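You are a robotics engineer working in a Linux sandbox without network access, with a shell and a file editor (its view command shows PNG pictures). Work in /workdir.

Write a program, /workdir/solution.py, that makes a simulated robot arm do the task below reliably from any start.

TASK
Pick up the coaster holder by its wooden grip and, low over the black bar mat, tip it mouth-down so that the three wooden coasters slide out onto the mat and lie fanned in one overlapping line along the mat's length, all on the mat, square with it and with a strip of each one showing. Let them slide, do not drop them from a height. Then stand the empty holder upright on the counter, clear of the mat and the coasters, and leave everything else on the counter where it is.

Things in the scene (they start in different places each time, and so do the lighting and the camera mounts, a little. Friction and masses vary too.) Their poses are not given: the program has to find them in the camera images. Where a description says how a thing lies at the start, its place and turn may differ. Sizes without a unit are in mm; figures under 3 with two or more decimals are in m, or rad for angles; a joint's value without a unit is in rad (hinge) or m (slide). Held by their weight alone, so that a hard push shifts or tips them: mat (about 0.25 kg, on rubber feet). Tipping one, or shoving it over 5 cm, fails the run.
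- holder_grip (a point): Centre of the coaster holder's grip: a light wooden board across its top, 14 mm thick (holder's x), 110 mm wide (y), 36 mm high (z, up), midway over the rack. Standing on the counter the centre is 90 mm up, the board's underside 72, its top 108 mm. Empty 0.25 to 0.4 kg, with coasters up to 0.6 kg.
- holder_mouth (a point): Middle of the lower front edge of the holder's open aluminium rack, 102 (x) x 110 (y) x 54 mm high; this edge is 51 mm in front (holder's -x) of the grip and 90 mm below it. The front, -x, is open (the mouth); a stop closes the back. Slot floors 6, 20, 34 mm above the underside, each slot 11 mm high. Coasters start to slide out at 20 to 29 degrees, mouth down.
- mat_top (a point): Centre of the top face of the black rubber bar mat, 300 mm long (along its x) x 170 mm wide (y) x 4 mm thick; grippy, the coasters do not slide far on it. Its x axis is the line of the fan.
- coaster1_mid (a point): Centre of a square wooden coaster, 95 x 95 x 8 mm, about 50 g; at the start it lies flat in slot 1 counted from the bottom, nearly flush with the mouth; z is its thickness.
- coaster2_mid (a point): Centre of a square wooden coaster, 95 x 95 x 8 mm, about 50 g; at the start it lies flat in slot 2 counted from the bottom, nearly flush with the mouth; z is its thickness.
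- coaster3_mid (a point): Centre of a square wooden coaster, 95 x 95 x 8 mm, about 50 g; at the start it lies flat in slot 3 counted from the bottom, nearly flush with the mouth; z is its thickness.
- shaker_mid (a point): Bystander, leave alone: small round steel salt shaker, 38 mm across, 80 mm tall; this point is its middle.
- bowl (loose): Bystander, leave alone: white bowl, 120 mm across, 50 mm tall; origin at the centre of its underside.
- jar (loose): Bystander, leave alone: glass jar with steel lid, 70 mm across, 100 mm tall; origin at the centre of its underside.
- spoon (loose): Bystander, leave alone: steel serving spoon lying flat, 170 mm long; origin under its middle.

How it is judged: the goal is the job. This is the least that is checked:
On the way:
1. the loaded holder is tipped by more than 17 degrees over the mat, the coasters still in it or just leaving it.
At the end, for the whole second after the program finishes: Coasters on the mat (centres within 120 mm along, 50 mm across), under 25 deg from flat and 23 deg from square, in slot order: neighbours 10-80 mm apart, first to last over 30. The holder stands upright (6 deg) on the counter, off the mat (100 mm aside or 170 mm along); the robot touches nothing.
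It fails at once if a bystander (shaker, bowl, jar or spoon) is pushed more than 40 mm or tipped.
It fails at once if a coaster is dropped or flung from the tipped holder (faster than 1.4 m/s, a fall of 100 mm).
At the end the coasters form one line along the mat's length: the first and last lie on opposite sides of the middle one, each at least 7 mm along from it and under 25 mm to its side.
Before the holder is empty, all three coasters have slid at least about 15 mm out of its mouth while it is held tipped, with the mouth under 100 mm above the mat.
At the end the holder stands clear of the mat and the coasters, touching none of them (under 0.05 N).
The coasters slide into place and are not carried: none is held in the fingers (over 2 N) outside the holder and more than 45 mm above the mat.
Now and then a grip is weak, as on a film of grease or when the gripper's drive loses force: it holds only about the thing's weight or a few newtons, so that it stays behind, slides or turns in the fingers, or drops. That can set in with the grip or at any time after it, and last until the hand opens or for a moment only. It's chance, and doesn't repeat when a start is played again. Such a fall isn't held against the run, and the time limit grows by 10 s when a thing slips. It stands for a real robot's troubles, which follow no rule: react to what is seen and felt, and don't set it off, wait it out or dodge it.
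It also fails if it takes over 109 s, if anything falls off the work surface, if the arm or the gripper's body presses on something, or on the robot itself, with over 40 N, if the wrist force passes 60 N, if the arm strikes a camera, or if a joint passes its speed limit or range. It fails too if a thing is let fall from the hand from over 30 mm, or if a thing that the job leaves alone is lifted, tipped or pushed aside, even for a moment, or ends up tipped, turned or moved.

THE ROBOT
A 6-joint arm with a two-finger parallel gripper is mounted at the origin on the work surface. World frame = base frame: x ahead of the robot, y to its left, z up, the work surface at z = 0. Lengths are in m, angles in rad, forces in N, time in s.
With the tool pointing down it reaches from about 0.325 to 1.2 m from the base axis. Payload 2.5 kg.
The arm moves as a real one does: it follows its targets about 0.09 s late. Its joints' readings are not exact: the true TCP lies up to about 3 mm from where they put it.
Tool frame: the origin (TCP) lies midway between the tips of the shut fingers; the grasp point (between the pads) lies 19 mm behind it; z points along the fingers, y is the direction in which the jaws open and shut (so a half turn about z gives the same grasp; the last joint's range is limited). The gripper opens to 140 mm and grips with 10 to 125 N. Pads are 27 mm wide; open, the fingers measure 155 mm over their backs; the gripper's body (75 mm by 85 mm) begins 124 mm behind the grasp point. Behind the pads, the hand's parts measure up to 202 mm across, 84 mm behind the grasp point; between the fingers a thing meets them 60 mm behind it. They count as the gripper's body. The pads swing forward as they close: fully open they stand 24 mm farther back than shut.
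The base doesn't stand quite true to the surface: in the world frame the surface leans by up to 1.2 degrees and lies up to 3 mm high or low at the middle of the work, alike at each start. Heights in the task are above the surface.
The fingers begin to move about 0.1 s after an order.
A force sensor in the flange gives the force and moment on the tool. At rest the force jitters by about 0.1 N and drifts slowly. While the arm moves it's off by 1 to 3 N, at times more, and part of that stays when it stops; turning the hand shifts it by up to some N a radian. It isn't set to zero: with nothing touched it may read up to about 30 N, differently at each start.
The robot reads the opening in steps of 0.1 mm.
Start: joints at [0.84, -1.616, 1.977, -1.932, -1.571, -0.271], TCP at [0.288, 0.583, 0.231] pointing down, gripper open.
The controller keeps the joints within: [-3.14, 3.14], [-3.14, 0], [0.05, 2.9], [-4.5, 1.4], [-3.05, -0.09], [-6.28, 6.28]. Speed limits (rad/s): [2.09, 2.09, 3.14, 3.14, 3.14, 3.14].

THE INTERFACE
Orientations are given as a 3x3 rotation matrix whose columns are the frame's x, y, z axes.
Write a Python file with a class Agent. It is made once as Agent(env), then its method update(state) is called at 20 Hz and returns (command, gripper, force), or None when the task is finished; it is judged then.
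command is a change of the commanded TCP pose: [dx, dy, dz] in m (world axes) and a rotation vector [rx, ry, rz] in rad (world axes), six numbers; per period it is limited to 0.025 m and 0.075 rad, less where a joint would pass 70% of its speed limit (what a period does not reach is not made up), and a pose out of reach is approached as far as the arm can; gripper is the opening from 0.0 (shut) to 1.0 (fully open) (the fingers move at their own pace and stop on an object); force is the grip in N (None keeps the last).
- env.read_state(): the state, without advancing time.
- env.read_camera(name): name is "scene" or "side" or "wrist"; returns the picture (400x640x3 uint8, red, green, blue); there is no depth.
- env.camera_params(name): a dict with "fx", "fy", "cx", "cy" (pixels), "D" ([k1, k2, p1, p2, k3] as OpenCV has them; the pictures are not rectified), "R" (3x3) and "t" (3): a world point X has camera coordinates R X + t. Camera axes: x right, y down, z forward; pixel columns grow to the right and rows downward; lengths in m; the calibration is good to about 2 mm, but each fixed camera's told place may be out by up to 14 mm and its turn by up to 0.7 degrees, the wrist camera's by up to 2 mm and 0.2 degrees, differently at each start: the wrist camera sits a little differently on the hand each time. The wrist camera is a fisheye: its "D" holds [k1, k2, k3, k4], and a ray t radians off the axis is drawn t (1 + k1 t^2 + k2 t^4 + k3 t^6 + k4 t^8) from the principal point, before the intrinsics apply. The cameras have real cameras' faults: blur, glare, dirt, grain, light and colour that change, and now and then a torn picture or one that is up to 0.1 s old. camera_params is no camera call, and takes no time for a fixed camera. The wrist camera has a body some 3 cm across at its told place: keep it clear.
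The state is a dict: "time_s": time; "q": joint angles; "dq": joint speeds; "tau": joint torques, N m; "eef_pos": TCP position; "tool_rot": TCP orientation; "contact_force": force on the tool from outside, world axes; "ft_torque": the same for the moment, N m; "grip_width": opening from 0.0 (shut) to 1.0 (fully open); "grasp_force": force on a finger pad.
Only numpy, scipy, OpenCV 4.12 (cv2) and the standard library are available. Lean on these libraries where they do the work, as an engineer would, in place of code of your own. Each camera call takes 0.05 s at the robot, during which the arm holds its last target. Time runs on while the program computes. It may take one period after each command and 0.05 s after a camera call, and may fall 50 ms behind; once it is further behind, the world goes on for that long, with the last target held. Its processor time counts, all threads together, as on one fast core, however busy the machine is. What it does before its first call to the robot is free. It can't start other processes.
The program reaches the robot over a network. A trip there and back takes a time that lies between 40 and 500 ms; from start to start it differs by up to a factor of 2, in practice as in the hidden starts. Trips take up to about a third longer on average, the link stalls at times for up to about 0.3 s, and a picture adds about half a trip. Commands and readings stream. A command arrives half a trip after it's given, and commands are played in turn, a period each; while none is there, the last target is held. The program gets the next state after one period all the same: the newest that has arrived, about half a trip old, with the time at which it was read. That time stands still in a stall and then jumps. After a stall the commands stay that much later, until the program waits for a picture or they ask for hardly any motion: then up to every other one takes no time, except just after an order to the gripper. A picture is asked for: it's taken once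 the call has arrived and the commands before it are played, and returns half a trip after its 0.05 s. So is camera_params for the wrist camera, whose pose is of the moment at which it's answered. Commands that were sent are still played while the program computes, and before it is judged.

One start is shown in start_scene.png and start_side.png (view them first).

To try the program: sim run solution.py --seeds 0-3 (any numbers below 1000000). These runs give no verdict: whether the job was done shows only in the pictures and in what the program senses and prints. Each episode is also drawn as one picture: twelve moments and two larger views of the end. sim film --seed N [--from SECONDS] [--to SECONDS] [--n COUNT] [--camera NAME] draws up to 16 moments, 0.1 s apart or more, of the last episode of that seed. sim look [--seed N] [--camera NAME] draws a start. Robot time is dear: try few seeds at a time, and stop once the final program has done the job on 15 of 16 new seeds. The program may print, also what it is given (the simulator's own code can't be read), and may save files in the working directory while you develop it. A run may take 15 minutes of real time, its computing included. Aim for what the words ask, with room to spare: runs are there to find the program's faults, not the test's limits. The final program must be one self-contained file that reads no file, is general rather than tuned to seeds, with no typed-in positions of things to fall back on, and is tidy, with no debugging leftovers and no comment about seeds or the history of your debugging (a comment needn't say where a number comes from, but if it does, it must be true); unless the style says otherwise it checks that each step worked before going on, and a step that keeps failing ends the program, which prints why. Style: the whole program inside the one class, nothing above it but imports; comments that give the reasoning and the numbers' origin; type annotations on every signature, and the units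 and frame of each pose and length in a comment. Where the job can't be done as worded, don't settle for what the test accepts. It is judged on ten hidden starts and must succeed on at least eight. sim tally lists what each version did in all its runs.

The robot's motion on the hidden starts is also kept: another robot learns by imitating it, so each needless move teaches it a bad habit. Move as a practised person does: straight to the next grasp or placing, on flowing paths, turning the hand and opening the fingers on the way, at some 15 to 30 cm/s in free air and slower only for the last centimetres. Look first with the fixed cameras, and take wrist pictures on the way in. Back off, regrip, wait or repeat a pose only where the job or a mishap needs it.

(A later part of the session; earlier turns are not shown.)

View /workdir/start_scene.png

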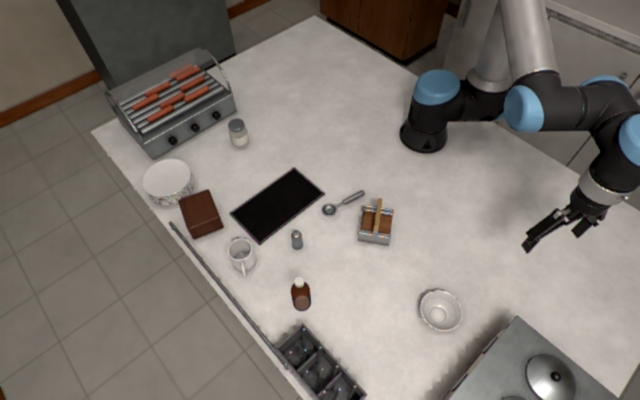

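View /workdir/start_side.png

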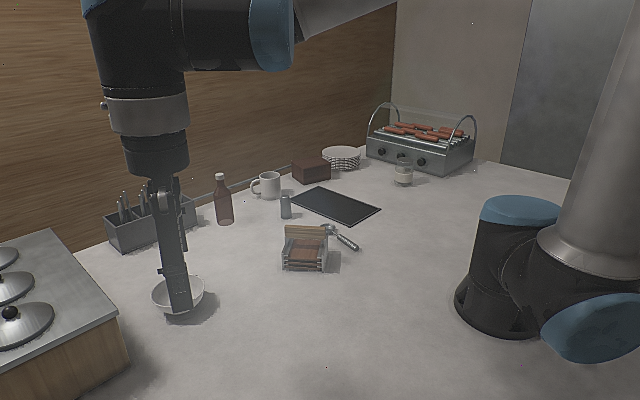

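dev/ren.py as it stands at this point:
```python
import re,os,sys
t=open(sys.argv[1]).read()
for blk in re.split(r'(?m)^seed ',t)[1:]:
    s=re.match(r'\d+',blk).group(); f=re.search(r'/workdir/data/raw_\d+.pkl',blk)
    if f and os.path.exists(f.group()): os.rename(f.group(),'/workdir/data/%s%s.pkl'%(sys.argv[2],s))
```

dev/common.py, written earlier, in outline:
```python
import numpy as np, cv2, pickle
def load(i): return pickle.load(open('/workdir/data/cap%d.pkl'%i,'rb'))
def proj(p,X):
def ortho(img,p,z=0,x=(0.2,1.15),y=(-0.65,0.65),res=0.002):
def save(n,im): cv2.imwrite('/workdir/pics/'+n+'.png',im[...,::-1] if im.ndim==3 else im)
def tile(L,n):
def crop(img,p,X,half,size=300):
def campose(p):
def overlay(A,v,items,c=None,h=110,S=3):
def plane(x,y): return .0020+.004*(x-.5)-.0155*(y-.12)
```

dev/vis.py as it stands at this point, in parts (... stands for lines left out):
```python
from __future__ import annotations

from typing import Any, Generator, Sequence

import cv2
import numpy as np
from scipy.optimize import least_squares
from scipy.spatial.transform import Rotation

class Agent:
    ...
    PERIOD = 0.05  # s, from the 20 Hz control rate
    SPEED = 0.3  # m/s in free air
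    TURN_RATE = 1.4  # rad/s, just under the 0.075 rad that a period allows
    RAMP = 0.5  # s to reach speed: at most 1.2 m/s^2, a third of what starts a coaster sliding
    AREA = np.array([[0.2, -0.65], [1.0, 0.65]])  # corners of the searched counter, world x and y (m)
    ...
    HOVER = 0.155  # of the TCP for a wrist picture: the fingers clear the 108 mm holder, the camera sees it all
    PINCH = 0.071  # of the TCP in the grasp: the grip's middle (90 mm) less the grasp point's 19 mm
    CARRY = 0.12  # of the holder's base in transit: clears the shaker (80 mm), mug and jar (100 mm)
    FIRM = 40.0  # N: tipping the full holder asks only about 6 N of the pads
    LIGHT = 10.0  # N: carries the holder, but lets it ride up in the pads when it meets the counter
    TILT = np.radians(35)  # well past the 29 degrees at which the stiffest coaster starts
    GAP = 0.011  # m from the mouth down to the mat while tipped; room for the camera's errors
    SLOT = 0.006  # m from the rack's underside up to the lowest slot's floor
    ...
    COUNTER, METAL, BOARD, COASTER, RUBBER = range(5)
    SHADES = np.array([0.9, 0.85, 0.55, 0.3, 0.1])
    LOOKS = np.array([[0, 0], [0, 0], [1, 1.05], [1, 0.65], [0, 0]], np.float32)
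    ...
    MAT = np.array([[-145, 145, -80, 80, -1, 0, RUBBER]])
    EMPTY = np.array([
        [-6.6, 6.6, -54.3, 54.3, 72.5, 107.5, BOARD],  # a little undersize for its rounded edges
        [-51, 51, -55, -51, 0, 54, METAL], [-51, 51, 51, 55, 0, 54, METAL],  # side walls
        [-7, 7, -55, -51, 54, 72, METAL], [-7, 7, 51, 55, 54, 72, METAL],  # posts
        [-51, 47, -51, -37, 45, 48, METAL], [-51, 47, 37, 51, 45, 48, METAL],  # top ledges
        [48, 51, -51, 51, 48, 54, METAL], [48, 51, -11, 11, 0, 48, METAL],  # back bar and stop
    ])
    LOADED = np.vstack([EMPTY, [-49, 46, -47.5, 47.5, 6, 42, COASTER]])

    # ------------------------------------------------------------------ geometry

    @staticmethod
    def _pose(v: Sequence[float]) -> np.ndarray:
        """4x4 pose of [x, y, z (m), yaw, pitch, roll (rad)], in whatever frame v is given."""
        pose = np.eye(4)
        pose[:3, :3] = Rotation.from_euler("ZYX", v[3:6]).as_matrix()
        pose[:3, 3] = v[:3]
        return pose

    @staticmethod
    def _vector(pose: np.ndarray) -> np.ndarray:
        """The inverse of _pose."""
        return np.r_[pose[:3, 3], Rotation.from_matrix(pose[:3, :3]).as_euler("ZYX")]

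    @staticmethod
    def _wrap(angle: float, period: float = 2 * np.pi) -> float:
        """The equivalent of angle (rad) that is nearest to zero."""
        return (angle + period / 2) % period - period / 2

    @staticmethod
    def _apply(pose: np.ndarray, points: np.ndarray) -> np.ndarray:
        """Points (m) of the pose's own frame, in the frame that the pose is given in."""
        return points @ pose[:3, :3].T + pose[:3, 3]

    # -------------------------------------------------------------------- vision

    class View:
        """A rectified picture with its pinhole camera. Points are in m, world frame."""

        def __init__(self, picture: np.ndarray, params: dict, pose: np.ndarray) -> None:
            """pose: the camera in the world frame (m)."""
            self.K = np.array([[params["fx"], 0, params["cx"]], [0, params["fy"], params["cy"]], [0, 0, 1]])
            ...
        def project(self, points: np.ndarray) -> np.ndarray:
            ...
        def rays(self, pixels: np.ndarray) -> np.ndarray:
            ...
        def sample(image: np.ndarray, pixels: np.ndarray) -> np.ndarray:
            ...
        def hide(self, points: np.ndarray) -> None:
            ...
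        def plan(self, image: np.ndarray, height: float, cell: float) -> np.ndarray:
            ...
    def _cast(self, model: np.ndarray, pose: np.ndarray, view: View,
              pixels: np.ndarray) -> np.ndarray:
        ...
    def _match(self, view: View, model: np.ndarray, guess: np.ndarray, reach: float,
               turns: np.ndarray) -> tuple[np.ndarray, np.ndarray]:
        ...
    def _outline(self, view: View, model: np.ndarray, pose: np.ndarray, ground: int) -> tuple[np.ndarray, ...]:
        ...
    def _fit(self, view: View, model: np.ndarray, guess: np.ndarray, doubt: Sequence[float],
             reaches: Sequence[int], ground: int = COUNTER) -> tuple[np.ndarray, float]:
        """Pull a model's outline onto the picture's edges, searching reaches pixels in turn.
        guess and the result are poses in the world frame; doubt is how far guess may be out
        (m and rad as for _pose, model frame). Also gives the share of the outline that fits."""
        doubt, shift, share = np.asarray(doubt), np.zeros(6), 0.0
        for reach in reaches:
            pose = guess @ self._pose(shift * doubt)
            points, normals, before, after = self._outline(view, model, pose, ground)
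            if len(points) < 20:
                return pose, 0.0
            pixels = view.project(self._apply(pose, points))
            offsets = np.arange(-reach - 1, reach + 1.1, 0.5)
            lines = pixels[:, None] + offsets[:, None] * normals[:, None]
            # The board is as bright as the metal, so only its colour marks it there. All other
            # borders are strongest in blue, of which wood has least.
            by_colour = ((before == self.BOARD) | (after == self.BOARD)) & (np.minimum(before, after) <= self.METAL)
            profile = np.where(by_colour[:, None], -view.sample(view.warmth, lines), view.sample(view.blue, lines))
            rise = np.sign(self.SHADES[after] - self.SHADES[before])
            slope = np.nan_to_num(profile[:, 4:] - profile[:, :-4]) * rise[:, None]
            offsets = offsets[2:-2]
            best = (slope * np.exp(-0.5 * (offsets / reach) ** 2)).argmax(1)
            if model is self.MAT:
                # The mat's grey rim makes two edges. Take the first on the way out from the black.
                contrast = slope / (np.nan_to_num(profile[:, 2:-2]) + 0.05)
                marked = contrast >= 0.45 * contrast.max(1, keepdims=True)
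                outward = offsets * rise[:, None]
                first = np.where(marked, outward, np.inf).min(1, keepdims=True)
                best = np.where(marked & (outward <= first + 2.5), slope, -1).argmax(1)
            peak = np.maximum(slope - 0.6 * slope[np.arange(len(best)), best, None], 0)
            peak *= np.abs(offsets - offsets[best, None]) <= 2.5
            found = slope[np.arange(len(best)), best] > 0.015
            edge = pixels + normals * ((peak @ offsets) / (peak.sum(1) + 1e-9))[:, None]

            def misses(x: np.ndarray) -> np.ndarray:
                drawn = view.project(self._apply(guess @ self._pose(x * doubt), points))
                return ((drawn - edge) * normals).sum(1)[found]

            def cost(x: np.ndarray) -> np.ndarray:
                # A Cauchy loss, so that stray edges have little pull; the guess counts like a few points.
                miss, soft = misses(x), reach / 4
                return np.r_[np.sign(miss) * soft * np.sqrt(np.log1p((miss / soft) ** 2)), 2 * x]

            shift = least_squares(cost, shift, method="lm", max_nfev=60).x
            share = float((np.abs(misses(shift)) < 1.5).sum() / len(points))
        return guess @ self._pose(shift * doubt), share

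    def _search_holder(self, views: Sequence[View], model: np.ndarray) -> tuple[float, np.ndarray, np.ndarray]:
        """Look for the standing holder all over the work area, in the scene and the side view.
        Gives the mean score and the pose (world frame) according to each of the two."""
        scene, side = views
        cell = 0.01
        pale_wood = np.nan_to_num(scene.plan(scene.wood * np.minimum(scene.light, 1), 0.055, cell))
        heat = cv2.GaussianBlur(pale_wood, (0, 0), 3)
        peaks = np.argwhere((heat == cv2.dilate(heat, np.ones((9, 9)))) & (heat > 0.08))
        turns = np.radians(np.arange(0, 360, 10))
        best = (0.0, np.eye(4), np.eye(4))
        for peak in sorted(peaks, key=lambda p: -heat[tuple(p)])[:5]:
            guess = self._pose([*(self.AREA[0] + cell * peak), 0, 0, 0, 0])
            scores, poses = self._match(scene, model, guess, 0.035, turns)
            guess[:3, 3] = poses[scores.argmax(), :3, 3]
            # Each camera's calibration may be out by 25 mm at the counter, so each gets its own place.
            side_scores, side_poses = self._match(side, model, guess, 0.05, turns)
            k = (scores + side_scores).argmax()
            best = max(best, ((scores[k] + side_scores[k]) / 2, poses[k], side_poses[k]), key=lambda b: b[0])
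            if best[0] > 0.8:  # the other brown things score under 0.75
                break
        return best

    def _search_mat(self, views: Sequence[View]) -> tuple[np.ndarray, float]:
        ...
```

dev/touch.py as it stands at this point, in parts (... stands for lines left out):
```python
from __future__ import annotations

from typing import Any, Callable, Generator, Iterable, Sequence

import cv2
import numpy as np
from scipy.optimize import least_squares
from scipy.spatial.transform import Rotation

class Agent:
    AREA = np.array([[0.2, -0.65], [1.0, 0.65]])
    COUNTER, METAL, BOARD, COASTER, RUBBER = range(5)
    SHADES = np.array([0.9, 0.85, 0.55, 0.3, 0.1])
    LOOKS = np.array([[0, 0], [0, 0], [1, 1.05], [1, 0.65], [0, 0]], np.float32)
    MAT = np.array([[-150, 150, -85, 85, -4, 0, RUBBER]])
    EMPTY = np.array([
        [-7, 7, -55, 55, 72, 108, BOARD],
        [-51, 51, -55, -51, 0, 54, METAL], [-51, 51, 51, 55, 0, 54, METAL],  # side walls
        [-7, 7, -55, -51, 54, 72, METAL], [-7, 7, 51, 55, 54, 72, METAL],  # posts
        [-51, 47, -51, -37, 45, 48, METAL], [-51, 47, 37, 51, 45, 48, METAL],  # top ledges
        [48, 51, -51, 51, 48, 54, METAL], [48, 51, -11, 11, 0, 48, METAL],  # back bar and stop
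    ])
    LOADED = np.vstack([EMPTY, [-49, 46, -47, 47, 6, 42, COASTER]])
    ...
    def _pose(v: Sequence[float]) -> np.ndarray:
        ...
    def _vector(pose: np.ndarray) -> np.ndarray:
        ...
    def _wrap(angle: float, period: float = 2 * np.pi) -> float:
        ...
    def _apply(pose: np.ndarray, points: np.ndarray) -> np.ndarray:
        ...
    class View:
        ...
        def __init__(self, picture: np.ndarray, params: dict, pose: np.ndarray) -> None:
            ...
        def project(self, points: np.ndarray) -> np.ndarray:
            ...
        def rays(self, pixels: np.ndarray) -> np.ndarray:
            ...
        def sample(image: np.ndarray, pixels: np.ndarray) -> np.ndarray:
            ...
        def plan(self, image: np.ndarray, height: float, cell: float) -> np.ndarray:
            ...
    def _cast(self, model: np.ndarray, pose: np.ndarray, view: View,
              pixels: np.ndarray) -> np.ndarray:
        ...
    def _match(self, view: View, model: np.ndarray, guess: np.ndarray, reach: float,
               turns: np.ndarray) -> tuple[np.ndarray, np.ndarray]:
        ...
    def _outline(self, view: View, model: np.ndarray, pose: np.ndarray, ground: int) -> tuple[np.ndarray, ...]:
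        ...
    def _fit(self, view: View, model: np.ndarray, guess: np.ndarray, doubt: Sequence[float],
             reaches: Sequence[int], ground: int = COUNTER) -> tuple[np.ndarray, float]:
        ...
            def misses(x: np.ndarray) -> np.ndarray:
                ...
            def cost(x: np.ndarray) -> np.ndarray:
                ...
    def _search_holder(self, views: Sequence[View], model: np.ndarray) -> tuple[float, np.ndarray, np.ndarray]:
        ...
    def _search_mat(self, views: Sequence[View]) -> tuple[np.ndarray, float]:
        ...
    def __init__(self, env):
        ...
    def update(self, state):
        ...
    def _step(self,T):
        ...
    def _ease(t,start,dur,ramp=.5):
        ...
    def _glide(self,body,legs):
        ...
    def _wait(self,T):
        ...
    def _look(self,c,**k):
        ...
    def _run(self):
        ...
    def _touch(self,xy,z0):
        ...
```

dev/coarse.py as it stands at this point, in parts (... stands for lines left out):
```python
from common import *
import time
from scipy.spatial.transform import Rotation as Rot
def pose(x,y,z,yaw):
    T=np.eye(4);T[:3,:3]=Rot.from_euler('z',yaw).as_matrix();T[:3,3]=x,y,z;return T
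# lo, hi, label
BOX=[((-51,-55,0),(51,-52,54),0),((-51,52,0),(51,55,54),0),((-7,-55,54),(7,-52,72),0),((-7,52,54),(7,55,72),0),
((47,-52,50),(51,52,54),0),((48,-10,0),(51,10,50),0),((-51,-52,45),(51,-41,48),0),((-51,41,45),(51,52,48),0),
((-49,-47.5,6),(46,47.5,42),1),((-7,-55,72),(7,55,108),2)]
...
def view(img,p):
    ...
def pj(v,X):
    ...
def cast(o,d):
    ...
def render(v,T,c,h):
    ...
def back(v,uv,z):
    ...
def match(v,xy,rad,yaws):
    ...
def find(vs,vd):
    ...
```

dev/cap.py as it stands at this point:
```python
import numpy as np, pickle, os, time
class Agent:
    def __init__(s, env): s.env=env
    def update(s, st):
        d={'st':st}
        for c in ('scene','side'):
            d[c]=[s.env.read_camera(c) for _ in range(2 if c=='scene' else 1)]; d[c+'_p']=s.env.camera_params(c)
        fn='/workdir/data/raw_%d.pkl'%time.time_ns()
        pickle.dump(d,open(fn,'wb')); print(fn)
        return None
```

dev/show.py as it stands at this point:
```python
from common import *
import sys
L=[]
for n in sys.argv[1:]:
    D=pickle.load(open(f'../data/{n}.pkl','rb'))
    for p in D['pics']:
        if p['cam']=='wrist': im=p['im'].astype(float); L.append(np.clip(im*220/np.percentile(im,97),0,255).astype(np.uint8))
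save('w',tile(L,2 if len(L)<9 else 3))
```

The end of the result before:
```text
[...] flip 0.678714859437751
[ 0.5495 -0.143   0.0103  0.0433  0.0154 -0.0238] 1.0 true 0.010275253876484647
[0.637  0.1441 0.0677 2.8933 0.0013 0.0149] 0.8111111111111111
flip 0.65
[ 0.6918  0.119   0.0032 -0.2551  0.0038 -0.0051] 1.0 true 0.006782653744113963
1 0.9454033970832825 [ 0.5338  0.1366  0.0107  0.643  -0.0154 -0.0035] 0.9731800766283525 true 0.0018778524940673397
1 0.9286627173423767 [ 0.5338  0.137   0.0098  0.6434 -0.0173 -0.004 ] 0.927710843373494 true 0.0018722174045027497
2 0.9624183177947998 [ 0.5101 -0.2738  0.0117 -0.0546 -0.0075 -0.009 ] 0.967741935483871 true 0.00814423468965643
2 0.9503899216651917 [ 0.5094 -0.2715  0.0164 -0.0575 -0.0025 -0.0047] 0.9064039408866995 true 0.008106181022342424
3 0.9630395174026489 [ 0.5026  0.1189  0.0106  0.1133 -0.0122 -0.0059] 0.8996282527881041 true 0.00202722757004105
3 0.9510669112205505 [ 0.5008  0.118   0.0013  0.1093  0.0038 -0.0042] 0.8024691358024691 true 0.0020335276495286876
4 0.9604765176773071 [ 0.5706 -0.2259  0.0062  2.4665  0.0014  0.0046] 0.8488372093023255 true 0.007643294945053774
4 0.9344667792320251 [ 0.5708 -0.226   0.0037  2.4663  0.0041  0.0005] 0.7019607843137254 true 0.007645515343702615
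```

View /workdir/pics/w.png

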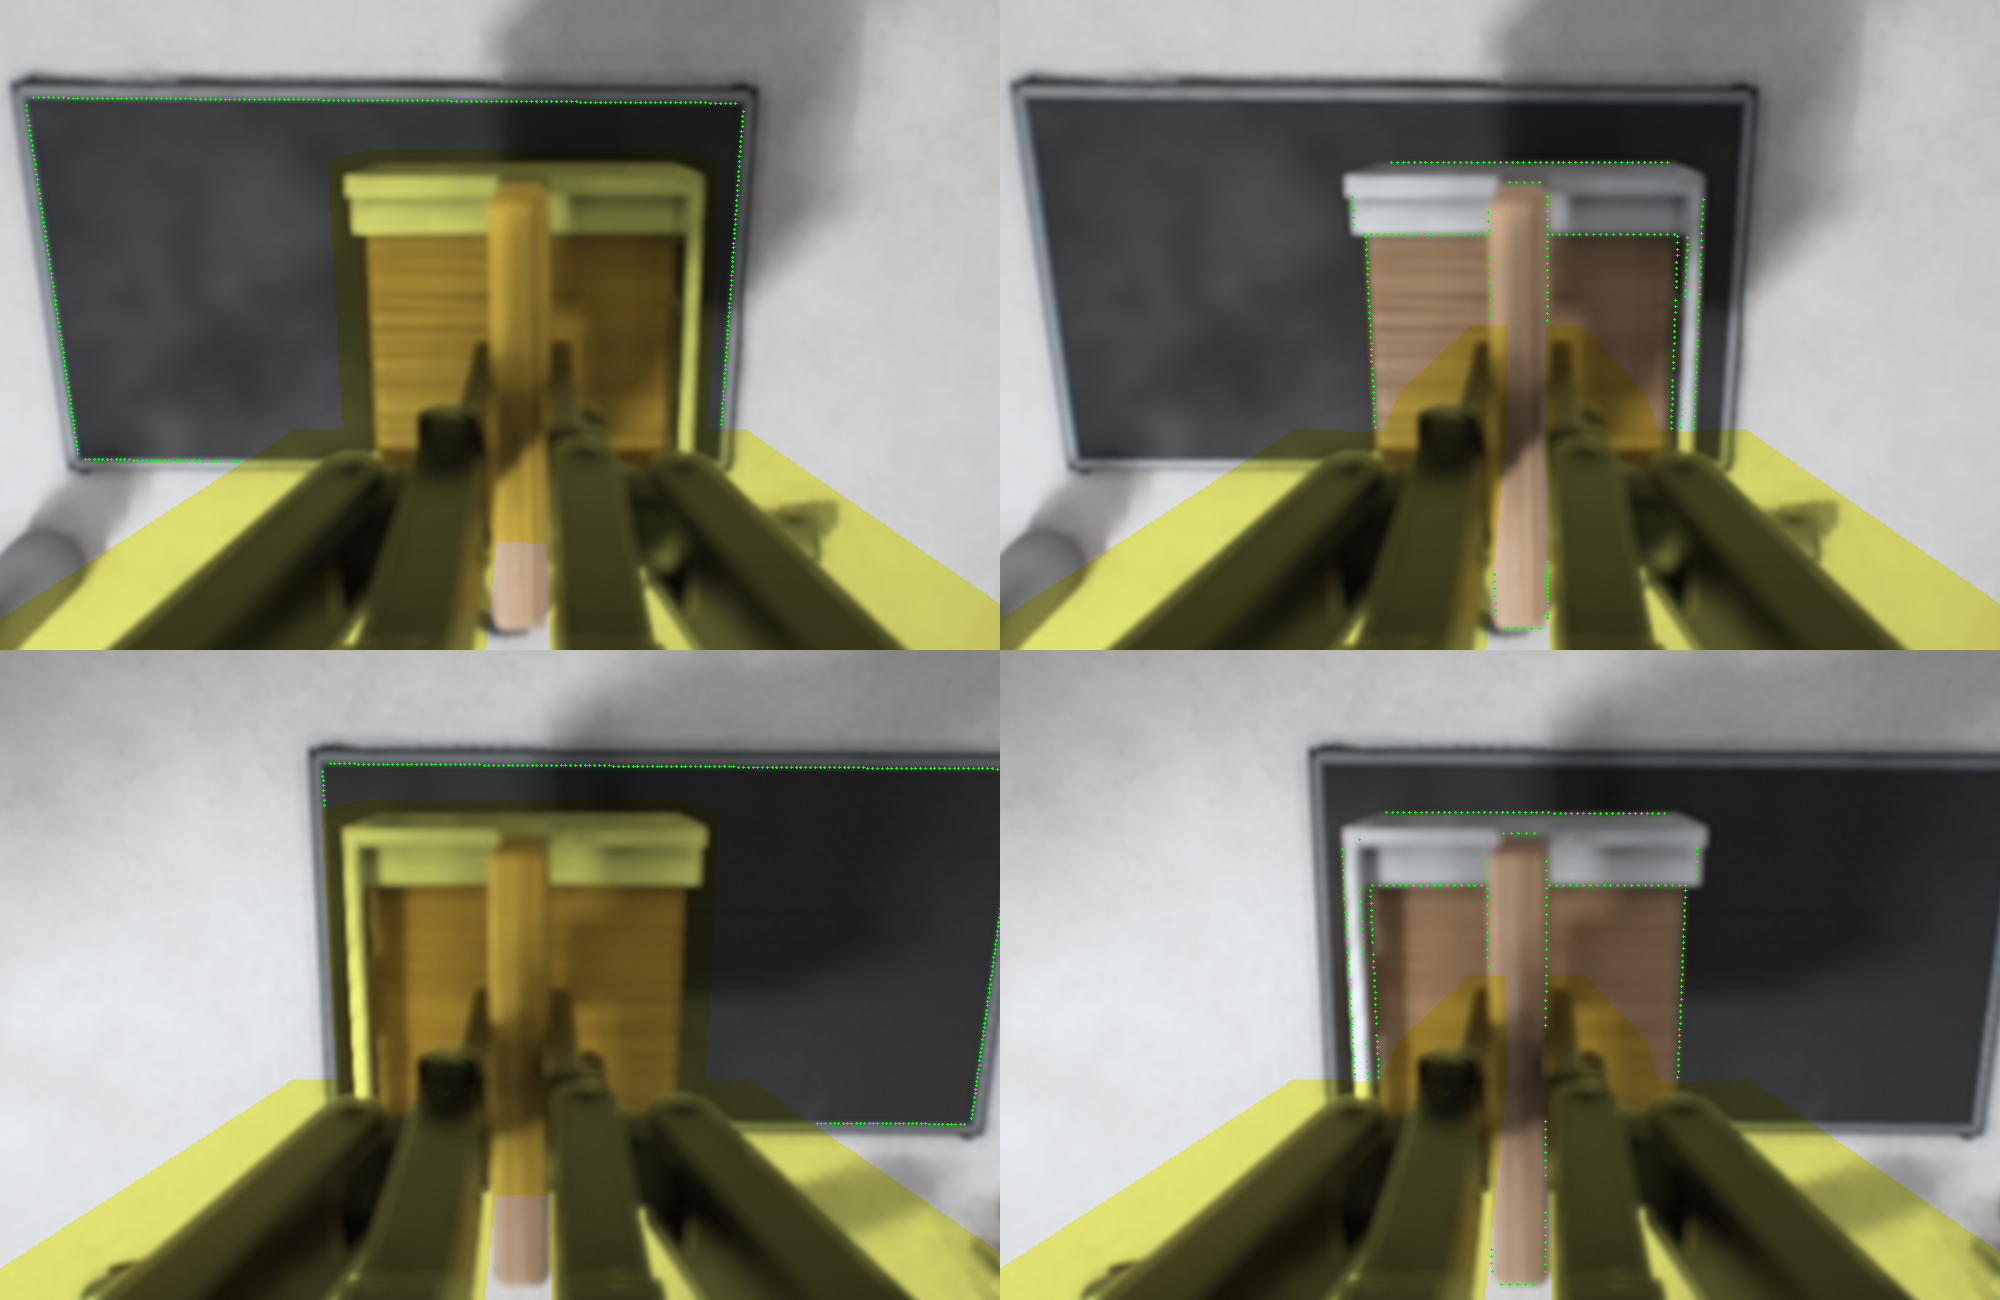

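```bash
cd /workdir/dev; python3 - <<'E'
s=open('vision.txt').read()
s=s.replace('''            offsets = offsets[2:-2]
''','''            slope *= view.sample(view.hidden, lines)[:, 2:-2] == 0
            offsets = offsets[2:-2]
''')
open('vision.txt','w').write(s)
E
cat > job.txt <<'E'
    class Failure(Exception):
        """A step that keeps failing; it ends the program."""

    class LetGo(Exception):
        """The holder has left the hand before its time; self.holder says about where it is."""

    def __init__(self, env: Any) -> None:
        self.env = env
        self.state: dict = {}
        self.opening, self.force = 1.0, self.FIRM  # the gripper's orders: share of 140 mm, N
        self.tcp = np.eye(4)  # commanded TCP pose, world frame
        self.last_step = np.zeros(6)  # the latest command (m, rad; world axes)
        self.lenses: dict[str, dict] = {}
        self.mounts: dict[str, np.ndarray] = {}  # camera poses: "wrist" in the tool frame, others in the world
        self.holder = np.eye(4)  # where the holder last stood, world frame
        self.hold: np.ndarray | None = None  # the holder in the tool frame, while it is held
        self.mat = np.eye(4)  # world frame
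        self.clutter = np.zeros((0, 2))  # brown things that may be too tall to pass over, world x and y (m)
        self.spilling = False  # coasters may stick out of the holder
        self.emptied = False
        self.steps = self._job()

    def update(self, state: dict) -> tuple[np.ndarray, float, float] | None:
        """One control period: the change of TCP pose (m, rad; world axes), the opening and the grip (N)."""
        self.state = state
        try:
            return next(self.steps), self.opening, self.force
        except self.Failure as failure:
            print(f"Stopped: {failure}.")
        except StopIteration:
            pass
        return None

    # ------------------------------------------------------------------- the job

    def _job(self) -> Steps:
        """Fetch, pour, put back; after a mishap, find the holder again and go on from there."""
        self._survey()
        rough = self.holder
        yield from self._visit(lost=False)
        home = self.holder  # known to be free, and well away from the mat
        # The scene camera is out by about as much at the mat as it proved to be at the holder.
        self.mat[:2, 3] += home[:2, 3] - rough[:2, 3]
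        for _ in range(5):
            try:
                yield from self._grasp()
                if not self.emptied:
                    yield from self._serve()
                yield from self._put_back(home)
                yield from self._visit(lost=False)
            except self.LetGo as mishap:
                print(f"{self.state['time_s']:.1f} s: {mishap}; looking for the holder.")
                yield from self._visit(lost=True)
            at_home = np.linalg.norm(self.holder[:2, 3] - home[:2, 3]) < 0.02
            if self.emptied and at_home and self._lean(self.holder) < np.radians(4):
                print("Done: the holder is empty and stands where it stood.")
                return
        raise self.Failure("five grasps were not enough to finish the job")

    def _survey(self) -> None:
        """Find the holder, the mat and the tall clutter with the fixed cameras."""
        self.tcp = self._measured_tcp()
        for name in ("scene", "side", "wrist"):
            lens = self.lenses[name] = self.env.camera_params(name)
            self.mounts[name] = np.linalg.inv(np.vstack([np.c_[lens["R"], lens["t"]], [0, 0, 0, 1]]))
        self.mounts["wrist"] = np.linalg.inv(self.tcp) @ self.mounts["wrist"]
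        for _ in range(3):
            views = [self._look("scene"), self._look("side")]
            score, self.holder = self._search_holder(views, self.LOADED)
            self.mat, share = self._search_mat(views)
            if score > 0.55 and share > 0.5:
                break
        else:
            raise self.Failure(f"the fixed cameras don't show the holder ({score:.2f}) and the mat ({share:.2f})")
        # Of the things on the counter only the brown bottle reaches the carrying height.
        brown = np.nan_to_num(views[0].plan(views[0].wood, self.CARRY, 0.005)) > 0.7
        cells = self.AREA[0] + 0.005 * np.argwhere(cv2.erode(brown.astype(np.uint8), np.ones((3, 3))))
        pixels = views[0].project(np.c_[cells, np.full(len(cells), self.CARRY)])
        on_mat = self._cast(self.MAT, self.mat, views[0], pixels) >= 0  # glare can tint it brown
        self.clutter = cells[~on_mat & (np.linalg.norm(cells - self.holder[:2, 3], axis=1) > 0.13)]

    def _visit(self, lost: bool) -> Steps:
        """Bring the opened hand over self.holder, and correct that pose from a wrist picture."""
        model = self.EMPTY if self.emptied else self.LOADED
        self.opening = 0.5  # 70 mm: room for the fixed cameras' error, yet narrower than the rack
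        upright = self._pose([0, 0, 0, 0, 0, np.pi])  # a frame at the TCP with z up, in the tool frame
        for attempt in range(3):
            if attempt == 2:
                score, pose = self._search_holder([self._look("scene"), self._look("side")], model)
                self.holder = pose if score > 0.55 else self.holder
            now, goal = self._vector(self.tcp @ upright), self._vector(self.holder)
            change = np.r_[goal[:2], self.HOVER + 0.02 * lost, 0, 0, 0] - now
            change[3] = self._turn(goal[3] + np.pi / 2 - now[3], np.pi, goal[:2])
            if np.abs(change).max() > 0.002:
                # Fingers that are down at the holder's grip rise clear before they go sideways.
                rise = np.array([0, 0, max(change[2], 0), 0, 0, 0])
                legs = [(0, 0.7, rise), (0.4 * (now[2] < 0.13), self._duration(change - rise), change - rise)]
                yield from self._move(upright, legs)
            view = yield from self._look_from_hand()
            pose = self._locate_holder(view, model, wide=lost or attempt > 0)
            if pose is not None:
                self.holder = pose
                return
        raise self.Failure("the holder is not to be seen standing on its base")

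    def _grasp(self) -> Steps:
        """From above self.holder, pinch its grip across the 14 mm thickness: the pads' faces,
        not friction, then bear the moment of the tipped rack."""
        grip = self.holder @ self._pose([0, 0, self.PINCH, np.pi / 2, 0, np.pi])
        if grip[:3, 0] @ self.tcp[:3, 0] < 0:
            grip = grip @ self._pose([0, 0, 0, np.pi, 0, 0])
        hold = np.linalg.inv(grip) @ self.holder
        change = self._change(hold, self.holder)
        down = np.array([0, 0, change[2], 0, 0, 0])
        aside = self._duration(change - down)
        # A wide opening is kept for a holder that lies among coasters and is found less exactly.
        self.opening, self.force = (0.5 if self.spilling else 0.3), self.FIRM
        yield from self._move(hold, [(0, aside, change - down), (aside - 0.55, 0.9, down)])
        self.opening = 0.0
        yield from self._wait(1.5, lambda: self.state["grasp_force"] > 0.7 * self.FIRM)
        if self._weak() or not 0.008 < self._width() < 0.018:
            yield from self._release()
            raise self.LetGo("the fingers got no firm hold of the grip")
        self.hold = hold

    def _serve(self) -> Steps:
        """Take the held holder to the mat and empty it there."""
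        # The lowest coaster lands 25 mm past the mat's middle, which centres the fan; on a near
        # mat up to 20 mm farther out, so that the hand draws back no nearer than the arm reaches.
        landing = 0.025 + np.clip(0.49 - np.linalg.norm(self.mat[:2, 3]), 0, 0.02)
        if self.spilling:
            # Go on from where it fell. It stands on the mat, which fixes its height in the hand,
            # and the lowest coaster reaches from its mouth to about where it had landed.
            self.holder[2, 3] = self.mat[2, 3]
            hold = np.linalg.inv(self.tcp) @ self.holder
            out = landing - (np.linalg.inv(self.mat) @ self.holder @ self._mouth())[0, 3]
        else:
            hold, out = (yield from self._bring_to_mat()), 0.0
        tilt, gap = self.TILT, self.GAP
        for _ in range(3):
            yield from self._pour(hold, landing, tilt, gap, out)
            view = yield from self._look_from_hand()
            start, end = self._fan_extent(view)
            if not self._still_loaded(view, self.tcp @ hold):
                self.emptied, self.spilling = True, False
                # Three 95 mm coasters that each show 15 to 80 mm, on a 300 mm mat.
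                good = 0.125 < end - start < 0.255 and -0.15 < start and end < 0.15
                print(f"The coasters lie from {start * 1000:.0f} to {end * 1000:.0f} mm along the mat"
                      + ("." if good else ": not the fan that was asked for."))
                return
            print("A coaster is still in the holder; tipping it further.")
            # The mouth must now clear the two 8 mm coasters that may be down already.
            tilt, gap, out = tilt + np.radians(5), self.GAP + 0.02 * (end > start), 0.0
        raise self.Failure("the coasters don't slide out")

    def _bring_to_mat(self) -> Steps:
        """Carry the holder to 60 mm over the mat and measure both in one picture, so that the
        camera's own error cancels. Gives the holder's pose in the tool frame."""
        # The mouth faces away from the robot: tipped the other way over a near mat, the wrist
        # would come too close to the base, and the rack would draw back into the far clutter.
        over_mat = self._pose([-0.045, 0, 0.06, np.pi, 0, 0])  # the holder in the mat frame
        weak_periods = 0
        for step in self._move(self.hold, self._carry_legs(self.mat @ over_mat, 2 * np.pi)):
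            yield step
            weak_periods = weak_periods + 1 if self._weak() else 0
            if weak_periods >= 4 and np.linalg.norm(self.tcp[:2, 3] - self.holder[:2, 3]) < 0.05:
                yield from self._brake()  # still over its place: don't carry it across the bystanders
                yield from self._set_down(self.holder, direct=True)
                raise self.LetGo("the grip is weak")
        for _ in range(3):
            view = yield from self._look_from_hand()
            expected, half_turn = self.tcp @ self.hold, self._pose([0, 0, 0, np.pi, 0, 0])
            (seen, share), (_, reversed_share) = (
                self._fit(view, self.LOADED, pose, (0.003, 0.005, 0.01, 0.02, 0.02, 0.03), (10, 5, 3), self.RUBBER)
                for pose in (expected, expected @ half_turn))
            if reversed_share > max(share + 0.1, 0.6):  # the fixed cameras took its back for its mouth
                self.hold = self.hold @ half_turn
                yield from self._move(self.hold, self._carry_legs(self.mat @ over_mat, 2 * np.pi))
                continue
            view.hide(self._apply(seen, np.array([[x, y, z] for x in (-0.055, 0.055)
                                                  for y in (-0.059, 0.059) for z in (0, 0.056)])))
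            mat, mat_share = self._fit(view, self.MAT, self.mat, (0.02, 0.02, 0.02, 0.05, 0.01, 0.01), (30, 9, 4))
            if mat_share < 0.6 or abs(mat[2, 3]) > 0.025:  # the counter's lean and offset explain less than that
                continue
            self.mat = self._pose([*self._vector(mat)[:4], 0, 0])
            slip = np.linalg.inv(expected) @ seen
            if self._weak() or share < 0.45 or slip[2, 3] < -0.014 or self._lean(slip) > np.radians(5):
                yield from self._set_down(self.mat @ self._pose([-0.045, 0, 0, np.pi, 0, 0]), direct=True)
                raise self.LetGo("the holder is slipping in the fingers")
            return np.linalg.inv(self.tcp) @ seen
        raise self.Failure("the wrist camera doesn't show the mat under the holder")

    def _pour(self, hold: np.ndarray, landing: float, tilt: float, gap: float, out: float) -> Steps:
        """Tip the holder (hold: its pose in the tool frame) with its mouth gap (m) above the mat,
        and draw it off the coasters. The lowest one's front edge lands at landing (m, mat x);
        out (m) is how far it sticks out already.

        Each coaster slides until its front edge meets the mat. The slots are 14 mm apart, so the
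        edges land 14 / sin(tilt) = 24 mm apart or more: that is the fan. The holder then backs
        off along its slots, so as not to pry on the coasters, and they settle on each other.
        """
        def rail(length: float) -> np.ndarray:
            """The mouth (as for _pose, mat frame) with length (m) of the lowest coaster out and its
            edge on the mat. At 70 mm it is the last one in, and is lowered to 15 degrees to leave."""
            pitch = np.interp(length, [0.07, 0.118], [tilt, np.radians(15)])
            return self._vector(self._pose([landing, 0, 0, 0, pitch, 0]) @ self._pose([-length, 0, -self.SLOT, 0, 0, 0]))

        first = float(np.clip(out, (gap + self.SLOT * np.cos(tilt)) / np.sin(tilt), 0.118))
        tipped, drawn, free = rail(first), rail(max(first, 0.07)), rail(0.118)  # 23 mm clear of a 95 mm coaster
        mouth = hold @ self._mouth()
        change = self._change(mouth, self._pose(tipped), self.mat)
        pitch = np.array([0, 0, 0, 0, change[4], 0])
        # Tipping further would pull the landing places back and wedge a coaster that is down early,
        # so the mouth glides forward through the last degrees. Coasters that are out need no glide.
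        glide = np.array([0.02 * (out == 0), 0, 0, 0, 0, 0])
        legs = [(0, 0.9 if out == 0 else 1.4, change - pitch - glide), (0.3, 1.1, pitch), (0.65, 0.75, glide),
                (1.55, 1.1, drawn - tipped), (2.2, 1.2, free - drawn)]
        for step in self._move(mouth, legs, self.mat):
            yield step
            self.spilling |= self._lean(self._measured_tcp() @ hold) > np.radians(20)

    def _put_back(self, home: np.ndarray) -> Steps:
        """Stand the holder at home (pose, world frame); turned by half it covers the same ground."""
        yield from self._set_down(home, direct=False)

    def _set_down(self, place: np.ndarray, direct: bool) -> Steps:
        """Stand the held holder at place (pose, world frame) and let go; direct if it is over it already."""
        place = self._pose([*self._vector(place)[:4], 0, 0])
        if direct:
            change = self._change(self.hold, place)
            legs = [(0, self._duration(change) + 0.4, change)]
        else:
            legs = self._carry_legs(place, np.pi)
        # It can hang up to the grip's 36 mm too low. News of a touch comes a network trip late and
        # the arm is stiff, so from 45 mm on the light grip gives way instead. It ends in a creep.
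        end = max(start + duration for start, duration, _ in legs)
        legs.append((end - 0.3, 2.5, [0, 0, -0.016, 0, 0, 0]))
        forces = []  # upward force at the wrist (N) since the grip went light
        for step in self._move(self.hold, legs):
            yield step
            offset = (self.tcp @ self.hold)[:3, 3] - place[:3, 3]
            if offset[2] < 0.045 and np.linalg.norm(offset[:2]) < 0.03:
                self.force = self.LIGHT
                forces.append(self.state["contact_force"][2])
                if forces[-1] > np.median(forces) + 5:  # the sensor is off by up to 3 N on the move
                    break
        self.holder = self._pose([*place[:3, 3], self._vector(self.tcp @ self.hold)[3], 0, 0])
        yield from self._release()

    def _release(self) -> Steps:
        """Open the fingers until they are clear of the holder's grip."""
        self.hold, self.opening, self.force = None, 0.5, self.FIRM
        yield from self._wait(2.0, lambda: self._width() > 0.02)
        if self._width() <= 0.02:
            raise self.Failure("the gripper doesn't open")

    # -------------------------------------------------------------------- motion

    def _move(self, body: np.ndarray, legs: Sequence[Leg], frame: np.ndarray | None = None) -> Steps:
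        """Move body (a pose in the tool frame) by legs given in frame (a pose in the world; the world
        itself by default). Legs that overlap in time add up to one flowing path."""
        frame = np.eye(4) if frame is None else frame
        origin = self._vector(np.linalg.inv(frame) @ self.tcp @ body)
        end = max(start + duration for start, duration, _ in legs)
        times = self.PERIOD * np.arange(1, np.ceil(end / self.PERIOD) + 1)
        path = origin + sum(np.outer(self._ease(times - start, duration), change) for start, duration, change in legs)
        for point in path:
            target = frame @ self._pose(point) @ np.linalg.inv(body)
            turn = Rotation.from_matrix(target[:3, :3] @ self.tcp[:3, :3].T).as_rotvec()
            yield self._step(np.r_[target[:3, 3] - self.tcp[:3, 3], turn])
            yield from self._mind_holder()

    def _ease(self, times: np.ndarray, duration: float) -> np.ndarray:
        """The share of a leg that is done at times (s): a soft start, a steady speed, a soft stop."""
        clock = np.linspace(0, duration, 201)
        ramp = np.minimum(clock, duration - clock) / min(self.RAMP, duration / 2)
        way = np.cumsum(np.sin(np.pi / 2 * np.minimum(ramp, 1)) ** 2)
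        return np.interp(times, clock, way / way[-1])

    def _step(self, step: np.ndarray) -> np.ndarray:
        """Book a command (m, rad; world axes) into the commanded pose, and hand it on."""
        self.last_step, self.tcp = step, self.tcp.copy()
        self.tcp[:3, 3] += step[:3]
        self.tcp[:3, :3] = Rotation.from_rotvec(step[3:]).as_matrix() @ self.tcp[:3, :3]
        return step

    def _brake(self) -> Steps:
        """Come to rest from a move that is broken off."""
        step = self.last_step
        for share in (0.75, 0.5, 0.25):
            yield self._step(share * step)

    def _wait(self, seconds: float, until: Callable[[], bool] = bool) -> Steps:
        """Hold still for seconds, or less if until() comes true."""
        for _ in range(round(seconds / self.PERIOD)):
            yield self._step(np.zeros(6))
            if until():
                return

    def _mind_holder(self) -> Steps:
        """Break off if the fingers have shut past the 14 mm grip: the holder is gone."""
        if self.hold is not None and self._width() < 0.006:
            x, y, _, yaw, _, _ = self._vector(self._measured_tcp() @ self.hold)
            self.holder, self.hold = self._pose([x, y, 0, yaw, 0, 0]), None
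            yield from self._brake()
            raise self.LetGo("the holder slid out of the fingers")

    def _carry_legs(self, goal: np.ndarray, period: float) -> list[Leg]:
        """Legs that take the held holder to goal (pose, world frame); yaws period (rad) apart are alike."""
        now, change = self._vector(self.tcp @ self.hold), self._change(self.hold, goal)
        change[3] = self._turn(change[3], period, goal[:2, 3])
        across = change * [1, 1, 0, 1, 1, 1]
        duration = self._duration(across)
        if np.linalg.norm(change[:2]) < 0.1 and self._on_mat(now) and self._on_mat(goal[:3, 3]):
            return [(0, 0.7, change - across), (0.2, duration, across)]  # nothing to get over
        # It is over 90 mm up before it has gone 3 mm sideways, and comes down the same way.
        rise, fall = self.CARRY - now[2], self.CARRY - goal[2, 3]
        start, down = 0.5, (1.0 if fall > 0.08 else 0.7)
        legs = [(0, 0.9, [0, 0, rise, 0, 0, 0]), (start, duration, across),
                (start + duration - 0.4, down, [0, 0, -fall, 0, 0, 0])]
        # Bow toward the robot if the rack (75 mm to its corners) would come near the bottle.
        shares = self._ease(np.linspace(0, duration, 21), duration)[:, None]
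        bulge = self._ease(duration / 2 - np.abs(np.linspace(-duration / 2, duration / 2, 21)), duration / 2)[:, None]
        bows = np.outer([0, 0.03, 0.06], [-1, 0, 0, 0, 0, 0])
        room = [cdist(now[:2] + shares * change[:2] + bulge * bow[:2], self.clutter).min(initial=0.09) for bow in bows]
        bow = bows[np.argmax(np.round(room, 2))]
        return legs + [(start, duration / 2, bow), (start + duration / 2, duration / 2, -bow)]

    def _change(self, body: np.ndarray, goal: np.ndarray, frame: np.ndarray | None = None) -> np.ndarray:
        """The change (as in a Leg) that takes body (pose, tool frame) to goal (pose in frame, or the world)."""
        now = self.tcp @ body if frame is None else np.linalg.inv(frame) @ self.tcp @ body
        change = self._vector(goal) - self._vector(now)
        change[3] = self._wrap(change[3])
        return change

    def _duration(self, change: np.ndarray) -> float:
        """Time (s) for a leg's change at the free-air speeds."""
        steady = max(np.linalg.norm(change[:3]) / self.SPEED, np.linalg.norm(change[3:]) / self.TURN_RATE)
        return max(steady + self.RAMP, 0.55)

    def _turn(self, angle: float, period: float, goal: np.ndarray) -> float:
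        """The shortest turn (rad) like angle, give or take period, that keeps the last joint
        inside its 6.28 rad on the way to goal (world x and y, m)."""
        swing = np.arctan2(goal[1], goal[0]) - np.arctan2(self.tcp[1, 3], self.tcp[0, 3])
        turns = self._wrap(angle, period) + period * np.array([0, -1, 1])
        return float(min(turns[np.abs(self.state["q"][5] + swing - turns) < 5.9], key=abs))

    # ------------------------------------------------------------------- sensing

    def _measured_tcp(self) -> np.ndarray:
        """The TCP's pose in the latest state, world frame."""
        return np.vstack([np.c_[self.state["tool_rot"], self.state["eef_pos"]], [0, 0, 0, 1]])

    def _width(self) -> float:
        """The opening between the pads (m)."""
        return 0.14 * self.state["grip_width"]

    def _weak(self) -> bool:
        """Whether the pads press with less than half of the firm grip."""
        return self.state["grasp_force"] < self.FIRM / 2

    def _look(self, name: str) -> View:
        """A picture from a fixed camera."""
        return self.View(self.env.read_camera(name), self.lenses[name], self.mounts[name])

    def _look_from_hand(self) -> Generator[np.ndarray, None, View]:
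        """A wrist picture at the end of a move, with the fingers marked as hidden."""
        yield from self._wait(0.1)  # the arm runs 0.09 s late
        picture = self.env.read_camera("wrist")
        self.state = self.env.read_state()
        self.last_step = np.zeros(6)
        yield from self._mind_holder()
        fell_short = np.linalg.norm(self.state["eef_pos"] - self.tcp[:3, 3]) > 0.002
        if fell_short and np.abs(self.state["dq"]).max() < 0.02:  # the controller doesn't make that up
            self.tcp = self._measured_tcp()
        view = self.View(picture, self.lenses["wrist"], self.tcp @ self.mounts["wrist"])
        # Outlines of a finger and of its outer link (y and z, m, tool frame), read off wrist pictures.
        pad = self._width() / 2
        finger = [(pad, 0.001), (pad + 0.01, 0.001), (pad + 0.021, -0.052), (pad + 0.02, -0.16), (pad, -0.16)]
        link = [(pad, -0.075), (pad + 0.038, -0.073), (pad / 2 + 0.066, -0.15), (pad, -0.15)]
        for outline in (finger, link):
            for side in (-1, 1):
                view.hide(self._apply(self.tcp, np.array([[x, side * y, z] for x in (-0.015, 0.015) for y, z in outline])))
        return view

    def _locate_holder(self, view: View, model: np.ndarray, wide: bool) -> np.ndarray | None:
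        """The holder's pose (world frame) in a wrist view, near self.holder; wide after a mishap."""
        guess = self._pose([*self.holder[:2, 3], 0, self._vector(self.holder)[3], 0, 0])
        if wide:
            scores, poses = self._match(view, model, guess, 0.1, np.radians(np.arange(-60, 61, 10)))
            guess = poses[scores.argmax()]
        scores, poses = self._match(view, model, guess, 0.045, np.radians(np.arange(-12, 13, 4)))
        lean = 0.05 if wide else 0.005  # rad; it may have come down on something
        ground = self.RUBBER if self._on_mat(guess[:3, 3]) else self.COUNTER
        pose, share = self._fit(view, model, poses[scores.argmax()], (0.01, 0.01, 0.002, 0.1, lean, lean), (8, 4, 3), ground)
        return pose if scores.max() > 0.55 and share > 0.4 else None

    def _still_loaded(self, view: View, holder: np.ndarray) -> bool:
        """Whether wood shows in the back half of the rack (holder: its pose, world frame)."""
        window = np.dstack([*np.mgrid[0.018:0.042:0.003, -0.03:0.03:0.003], np.full((8, 20), 0.028)])
        pixels = view.project(self._apply(holder, window))
        return bool(np.median(view.sample(view.wood, pixels)[view.sample(view.hidden, pixels) == 0]) > 0.6)

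    def _fan_extent(self, view: View) -> tuple[float, float]:
        """From where to where (m, mat x) wood lies on the mat's middle line ahead of the mouth."""
        along, across = np.meshgrid(np.arange(-0.1, 0.18, 0.002), np.arange(-0.03, 0.03, 0.005))
        pixels = view.project(self._apply(self.mat, np.dstack([along, across, np.full_like(along, 0.008)])))
        wood = (view.sample(view.wood, pixels) > 0.6) & (view.sample(view.light, pixels) > 0.15)
        covered = along[0, wood.mean(0) > 0.5]
        return (float(covered.min()), float(covered.max())) if len(covered) > 10 else (0.0, 0.0)

E
python3 - <<'E'
s=open('vision.txt').read()
s=s.replace('''    # -------------------------------------------------------------------- vision
''','''    @staticmethod
    def _lean(pose: np.ndarray) -> float:
        """The angle (rad) of a pose's z axis from that of the frame it is given in."""
        return float(np.arccos(np.clip(pose[2, 2], -1, 1)))

    def _mouth(self) -> np.ndarray:
        """The mouth's pose in the holder frame."""
        return self._pose([-0.051, 0, 0, np.pi, 0, 0])

    def _on_mat(self, point: np.ndarray) -> bool:
        """Whether a point (m, world frame) is over the mat."""
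        return bool((np.abs(self._apply(np.linalg.inv(self.mat), point[:3])[:2]) < [0.15, 0.085]).all())

    # -------------------------------------------------------------------- vision
''')
s=s.replace("-> tuple[float, np.ndarray, np.ndarray]:","-> tuple[float, np.ndarray]:").replace("Gives the mean score and the pose (world frame) according to each of the two.","Gives their mean score, and the pose (world frame) as the steeper scene camera has it.")
s=s.replace("best = (0.0, np.eye(4), np.eye(4))","best = (0.0, np.eye(4))").replace("side_scores, side_poses = self._match(side, model, guess, 0.05, turns)","side_scores, _ = self._match(side, model, guess, 0.05, turns)").replace(", poses[k], side_poses[k])",", poses[k])")
open('vision.txt','w').write(s)
j=open('job.txt').read()
a=j.index('    def _put_back');b=j.index('    def _set_down'); j=j[:a]+j[b:]
j=j.replace('self._put_back(home)','self._set_down(home, direct=False)').replace('''        """Stand the held holder at place (pose, world frame) and let go; direct if it is over it already."""''','''        """Stand the held holder at place (pose, world frame) and let go; direct if it is over it
        already. Turned by half it covers the same ground, so it takes the shorter turn."""''')
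h=open('head.txt').read().replace('Any, Generator','Any, Callable, Generator').replace('from scipy.spatial.transform','from scipy.spatial.distance import cdist\nfrom scipy.spatial.transform')
open('../solution.py','w').write(h+j+s)
E
cat > wrap.txt <<'E'


import pickle as _pk, time as _tm, sys as _sys
_Base=Agent
class Agent(_Base):
    FAULT=__FAULT__
    def __init__(s,env):
        s.log=[];s.pics=[];s.notes=[];s.tag='';s.t0=0;s.n=0;s.fault=None;s.fired=False
        outer=s
        class E:
            def read_camera(_,c):
                im=env.read_camera(c)
                s.pics.append(dict(cam=c,im=im,p=s.lenses[c],T=s.tcp@s.mounts[c] if c=='wrist' else s.mounts[c],tcp=s.tcp.copy(),st=env.read_state(),tag=s.tag,hold=s.hold,mat=s.mat.copy(),holder=s.holder.copy(),emptied=s.emptied)); return im
            def __getattr__(_,k): return getattr(env,k)
        super().__init__(E())
    def _fit(s,view,model,guess,*a):
        r=super()._fit(view,model,guess,*a); v=s._vector(r[0])
        s.notes.append('%s fit %s %s share %.2f  zerr %.1f'%(s.tag,'mat' if model is s.MAT else 'holder',np.round(np.r_[v[:3]*1e3,np.degrees(v[3:])],1).tolist(),r[1],1e3*(v[2]-(.002+.004*(v[0]-.5)-.0155*(v[1]-.12))-.004*(model is s.MAT))));return r
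    def _match(s,view,*a):
        r=super()._match(view,*a)
        if s.tag: s.notes.append('%s match %.2f'%(s.tag,r[0].max()))
        return r
    def update(s,st):
        s.n+=1; F=s.FAULT; real=st
        if F and not s.fired and s.tag==F[0] and (s.n-s.t0)*.05>=F[1] and (len(F)<5 or s.emptied==F[4]): s.fired=True; s.fault=s.n; print('inject at',st['time_s'])
        active=s.fault is not None and (s.n-s.fault)*.05<F[2] and s.opening==0
        if s.fault is not None and not active: s.fault=None
        r=super().update(st)
        if r is None:
            fn='/workdir/data/raw_%d.pkl'%_tm.time_ns(); _pk.dump(dict(log=s.log,pics=s.pics,notes=s.notes),open(fn,'wb')); print(fn); return None
        s.log.append((s.tag,real,s.tcp.copy()))
        if active and s.opening==0: r=(r[0],F[3]/140,r[2])
        return r
def _tagged(n):
    def f(s,*a,**k):
        s.tag=n; s.t0=s.n
        return (yield from getattr(_Base,n)(s,*a,**k))
    setattr(Agent,n,f)
for _n in ('_visit','_grasp','_bring_to_mat','_pour','_set_down','_release'): _tagged(_n)
E
cat > go.sh <<'E'
#!/bin/bash
# go.sh seeds name [fault]
cd /workdir; F=${3:-None}; (cat solution.py; sed "s/__FAULT__/$F/" dev/wrap.txt) > dev/dbg.py
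sim run dev/dbg.py --seeds $1 > dev/log; python3 dev/ren.py dev/log $2; grep -v raw_ dev/log | sed 's/(forces smoothed.*limit)//'
E
cat > notes.py <<'E'
from common import *
import sys
for n in sys.argv[1:]:
    D=pickle.load(open(f'../data/{n}.pkl','rb')); print('==',n); print('\n'.join(D['notes']))
    g=[(t,s['time_s'],s['grasp_force']) for t,s,_ in D['log'] if t in('_bring_to_mat','_pour') and s['grasp_force']<30]; print('weak',[(a,round(b,2),round(c,1)) for a,b,c in g][:12])
E
chmod +x go.sh; ./go.sh 0-2 a; python3 notes.py a0 a1 a2
```

```text
seed 0: stopped at 14.42 s: the program stopped with an error, or used up its computing time (14.42 s, 0.39 s of it while the program computed)
  peaks : {'wrist_N': 6.93, 'joint_speed': 0.4}
  printed:
    Traceback (most recent call last):
      File "/workdir/dev/dbg.py", line 737, in update
        r=super().update(st)
      File "/workdir/dev/dbg.py", line 87, in update
        return next(self.steps), self.opening, self.force
               ~~~~^^^^^^^^^^^^
      File "/workdir/dev/dbg.py", line 108, in _job
        yield from self._serve()
      File "/workdir/dev/dbg.py", line 204, in _serve
        if not self._still_loaded(view, self.tcp @ hold):
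               ~~~~~~~~~~~~~~~~~~^^^^^^^^^^^^^^^^^^^^^^^
      File "/workdir/dev/dbg.py", line 457, in _still_loaded
        window = np.dstack([*np.mgrid[0.018:0.042:0.003, -0.03:0.03:0.003], np.full((8, 20), 0.028)])
    ValueError: all the input array dimensions except for the concatenation axis must match exactly, but along dimension 0, the array at index 0 has size 9 and the array at index 2 has size 8
seed 1: stopped at 13.65 s: the program stopped with an error, or used up its computing time (13.65 s, 0.45 s of it while the program computed)
  peaks : {'wrist_N': 7.02, 'joint_speed': 0.53}
  printed:
    Traceback (most recent call last):
      File "/workdir/dev/dbg.py", line 737, in update
        r=super().update(st)
      File "/workdir/dev/dbg.py", line 87, in update
        return next(self.steps), self.opening, self.force
               ~~~~^^^^^^^^^^^^
      File "/workdir/dev/dbg.py", line 108, in _job
        yield from self._serve()
      File "/workdir/dev/dbg.py", line 204, in _serve
        if not self._still_loaded(view, self.tcp @ hold):
               ~~~~~~~~~~~~~~~~~~^^^^^^^^^^^^^^^^^^^^^^^
      File "/workdir/dev/dbg.py", line 457, in _still_loaded
        window = np.dstack([*np.mgrid[0.018:0.042:0.003, -0.03:0.03:0.003], np.full((8, 20), 0.028)])
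    ValueError: all the input array dimensions except for the concatenation axis must match exactly, but along dimension 0, the array at index 0 has size 9 and the array at index 2 has size 8
seed 2: stopped at 14.51 s: the program stopped with an error, or used up its computing time (14.51 s, 0.39 s of it while the program computed)
  peaks : {'wrist_N': 5.86, 'joint_speed': 0.4}
  printed:
    Traceback (most recent call last):
      File "/workdir/dev/dbg.py", line 737, in update
        r=super().update(st)
      File "/workdir/dev/dbg.py", line 87, in update
        return next(self.steps), self.opening, self.force
               ~~~~^^^^^^^^^^^^
      File "/workdir/dev/dbg.py", line 108, in _job
        yield from self._serve()
      File "/workdir/dev/dbg.py", line 204, in _serve
        if not self._still_loaded(view, self.tcp @ hold):
               ~~~~~~~~~~~~~~~~~~^^^^^^^^^^^^^^^^^^^^^^^
      File "/workdir/dev/dbg.py", line 457, in _still_loaded
        window = np.dstack([*np.mgrid[0.018:0.042:0.003, -0.03:0.03:0.003], np.full((8, 20), 0.028)])
    ValueError: all the input array dimensions except for the concatenation axis must match exactly, but along dimension 0, the array at index 0 has size 9 and the array at index 2 has size 8
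seed 0 drawn, picture: /workdir/pics/film_33_0.png
seed 1 drawn, picture: /workdir/pics/film_33_1.png
seed 2 drawn, picture: /workdir/pics/film_33_2.png
3 run
Traceback (most recent call last):
  File "/workdir/dev/notes.py", line 4, in <module>
    D=pickle.load(open(f'../data/{n}.pkl','rb')); print('==',n); print('\n'.join(D['notes']))
                  ~~~~^^^^^^^^^^^^^^^^^^^^^^^^^
FileNotFoundError: [Errno 2] No such file or directory: '../data/a0.pkl'
```

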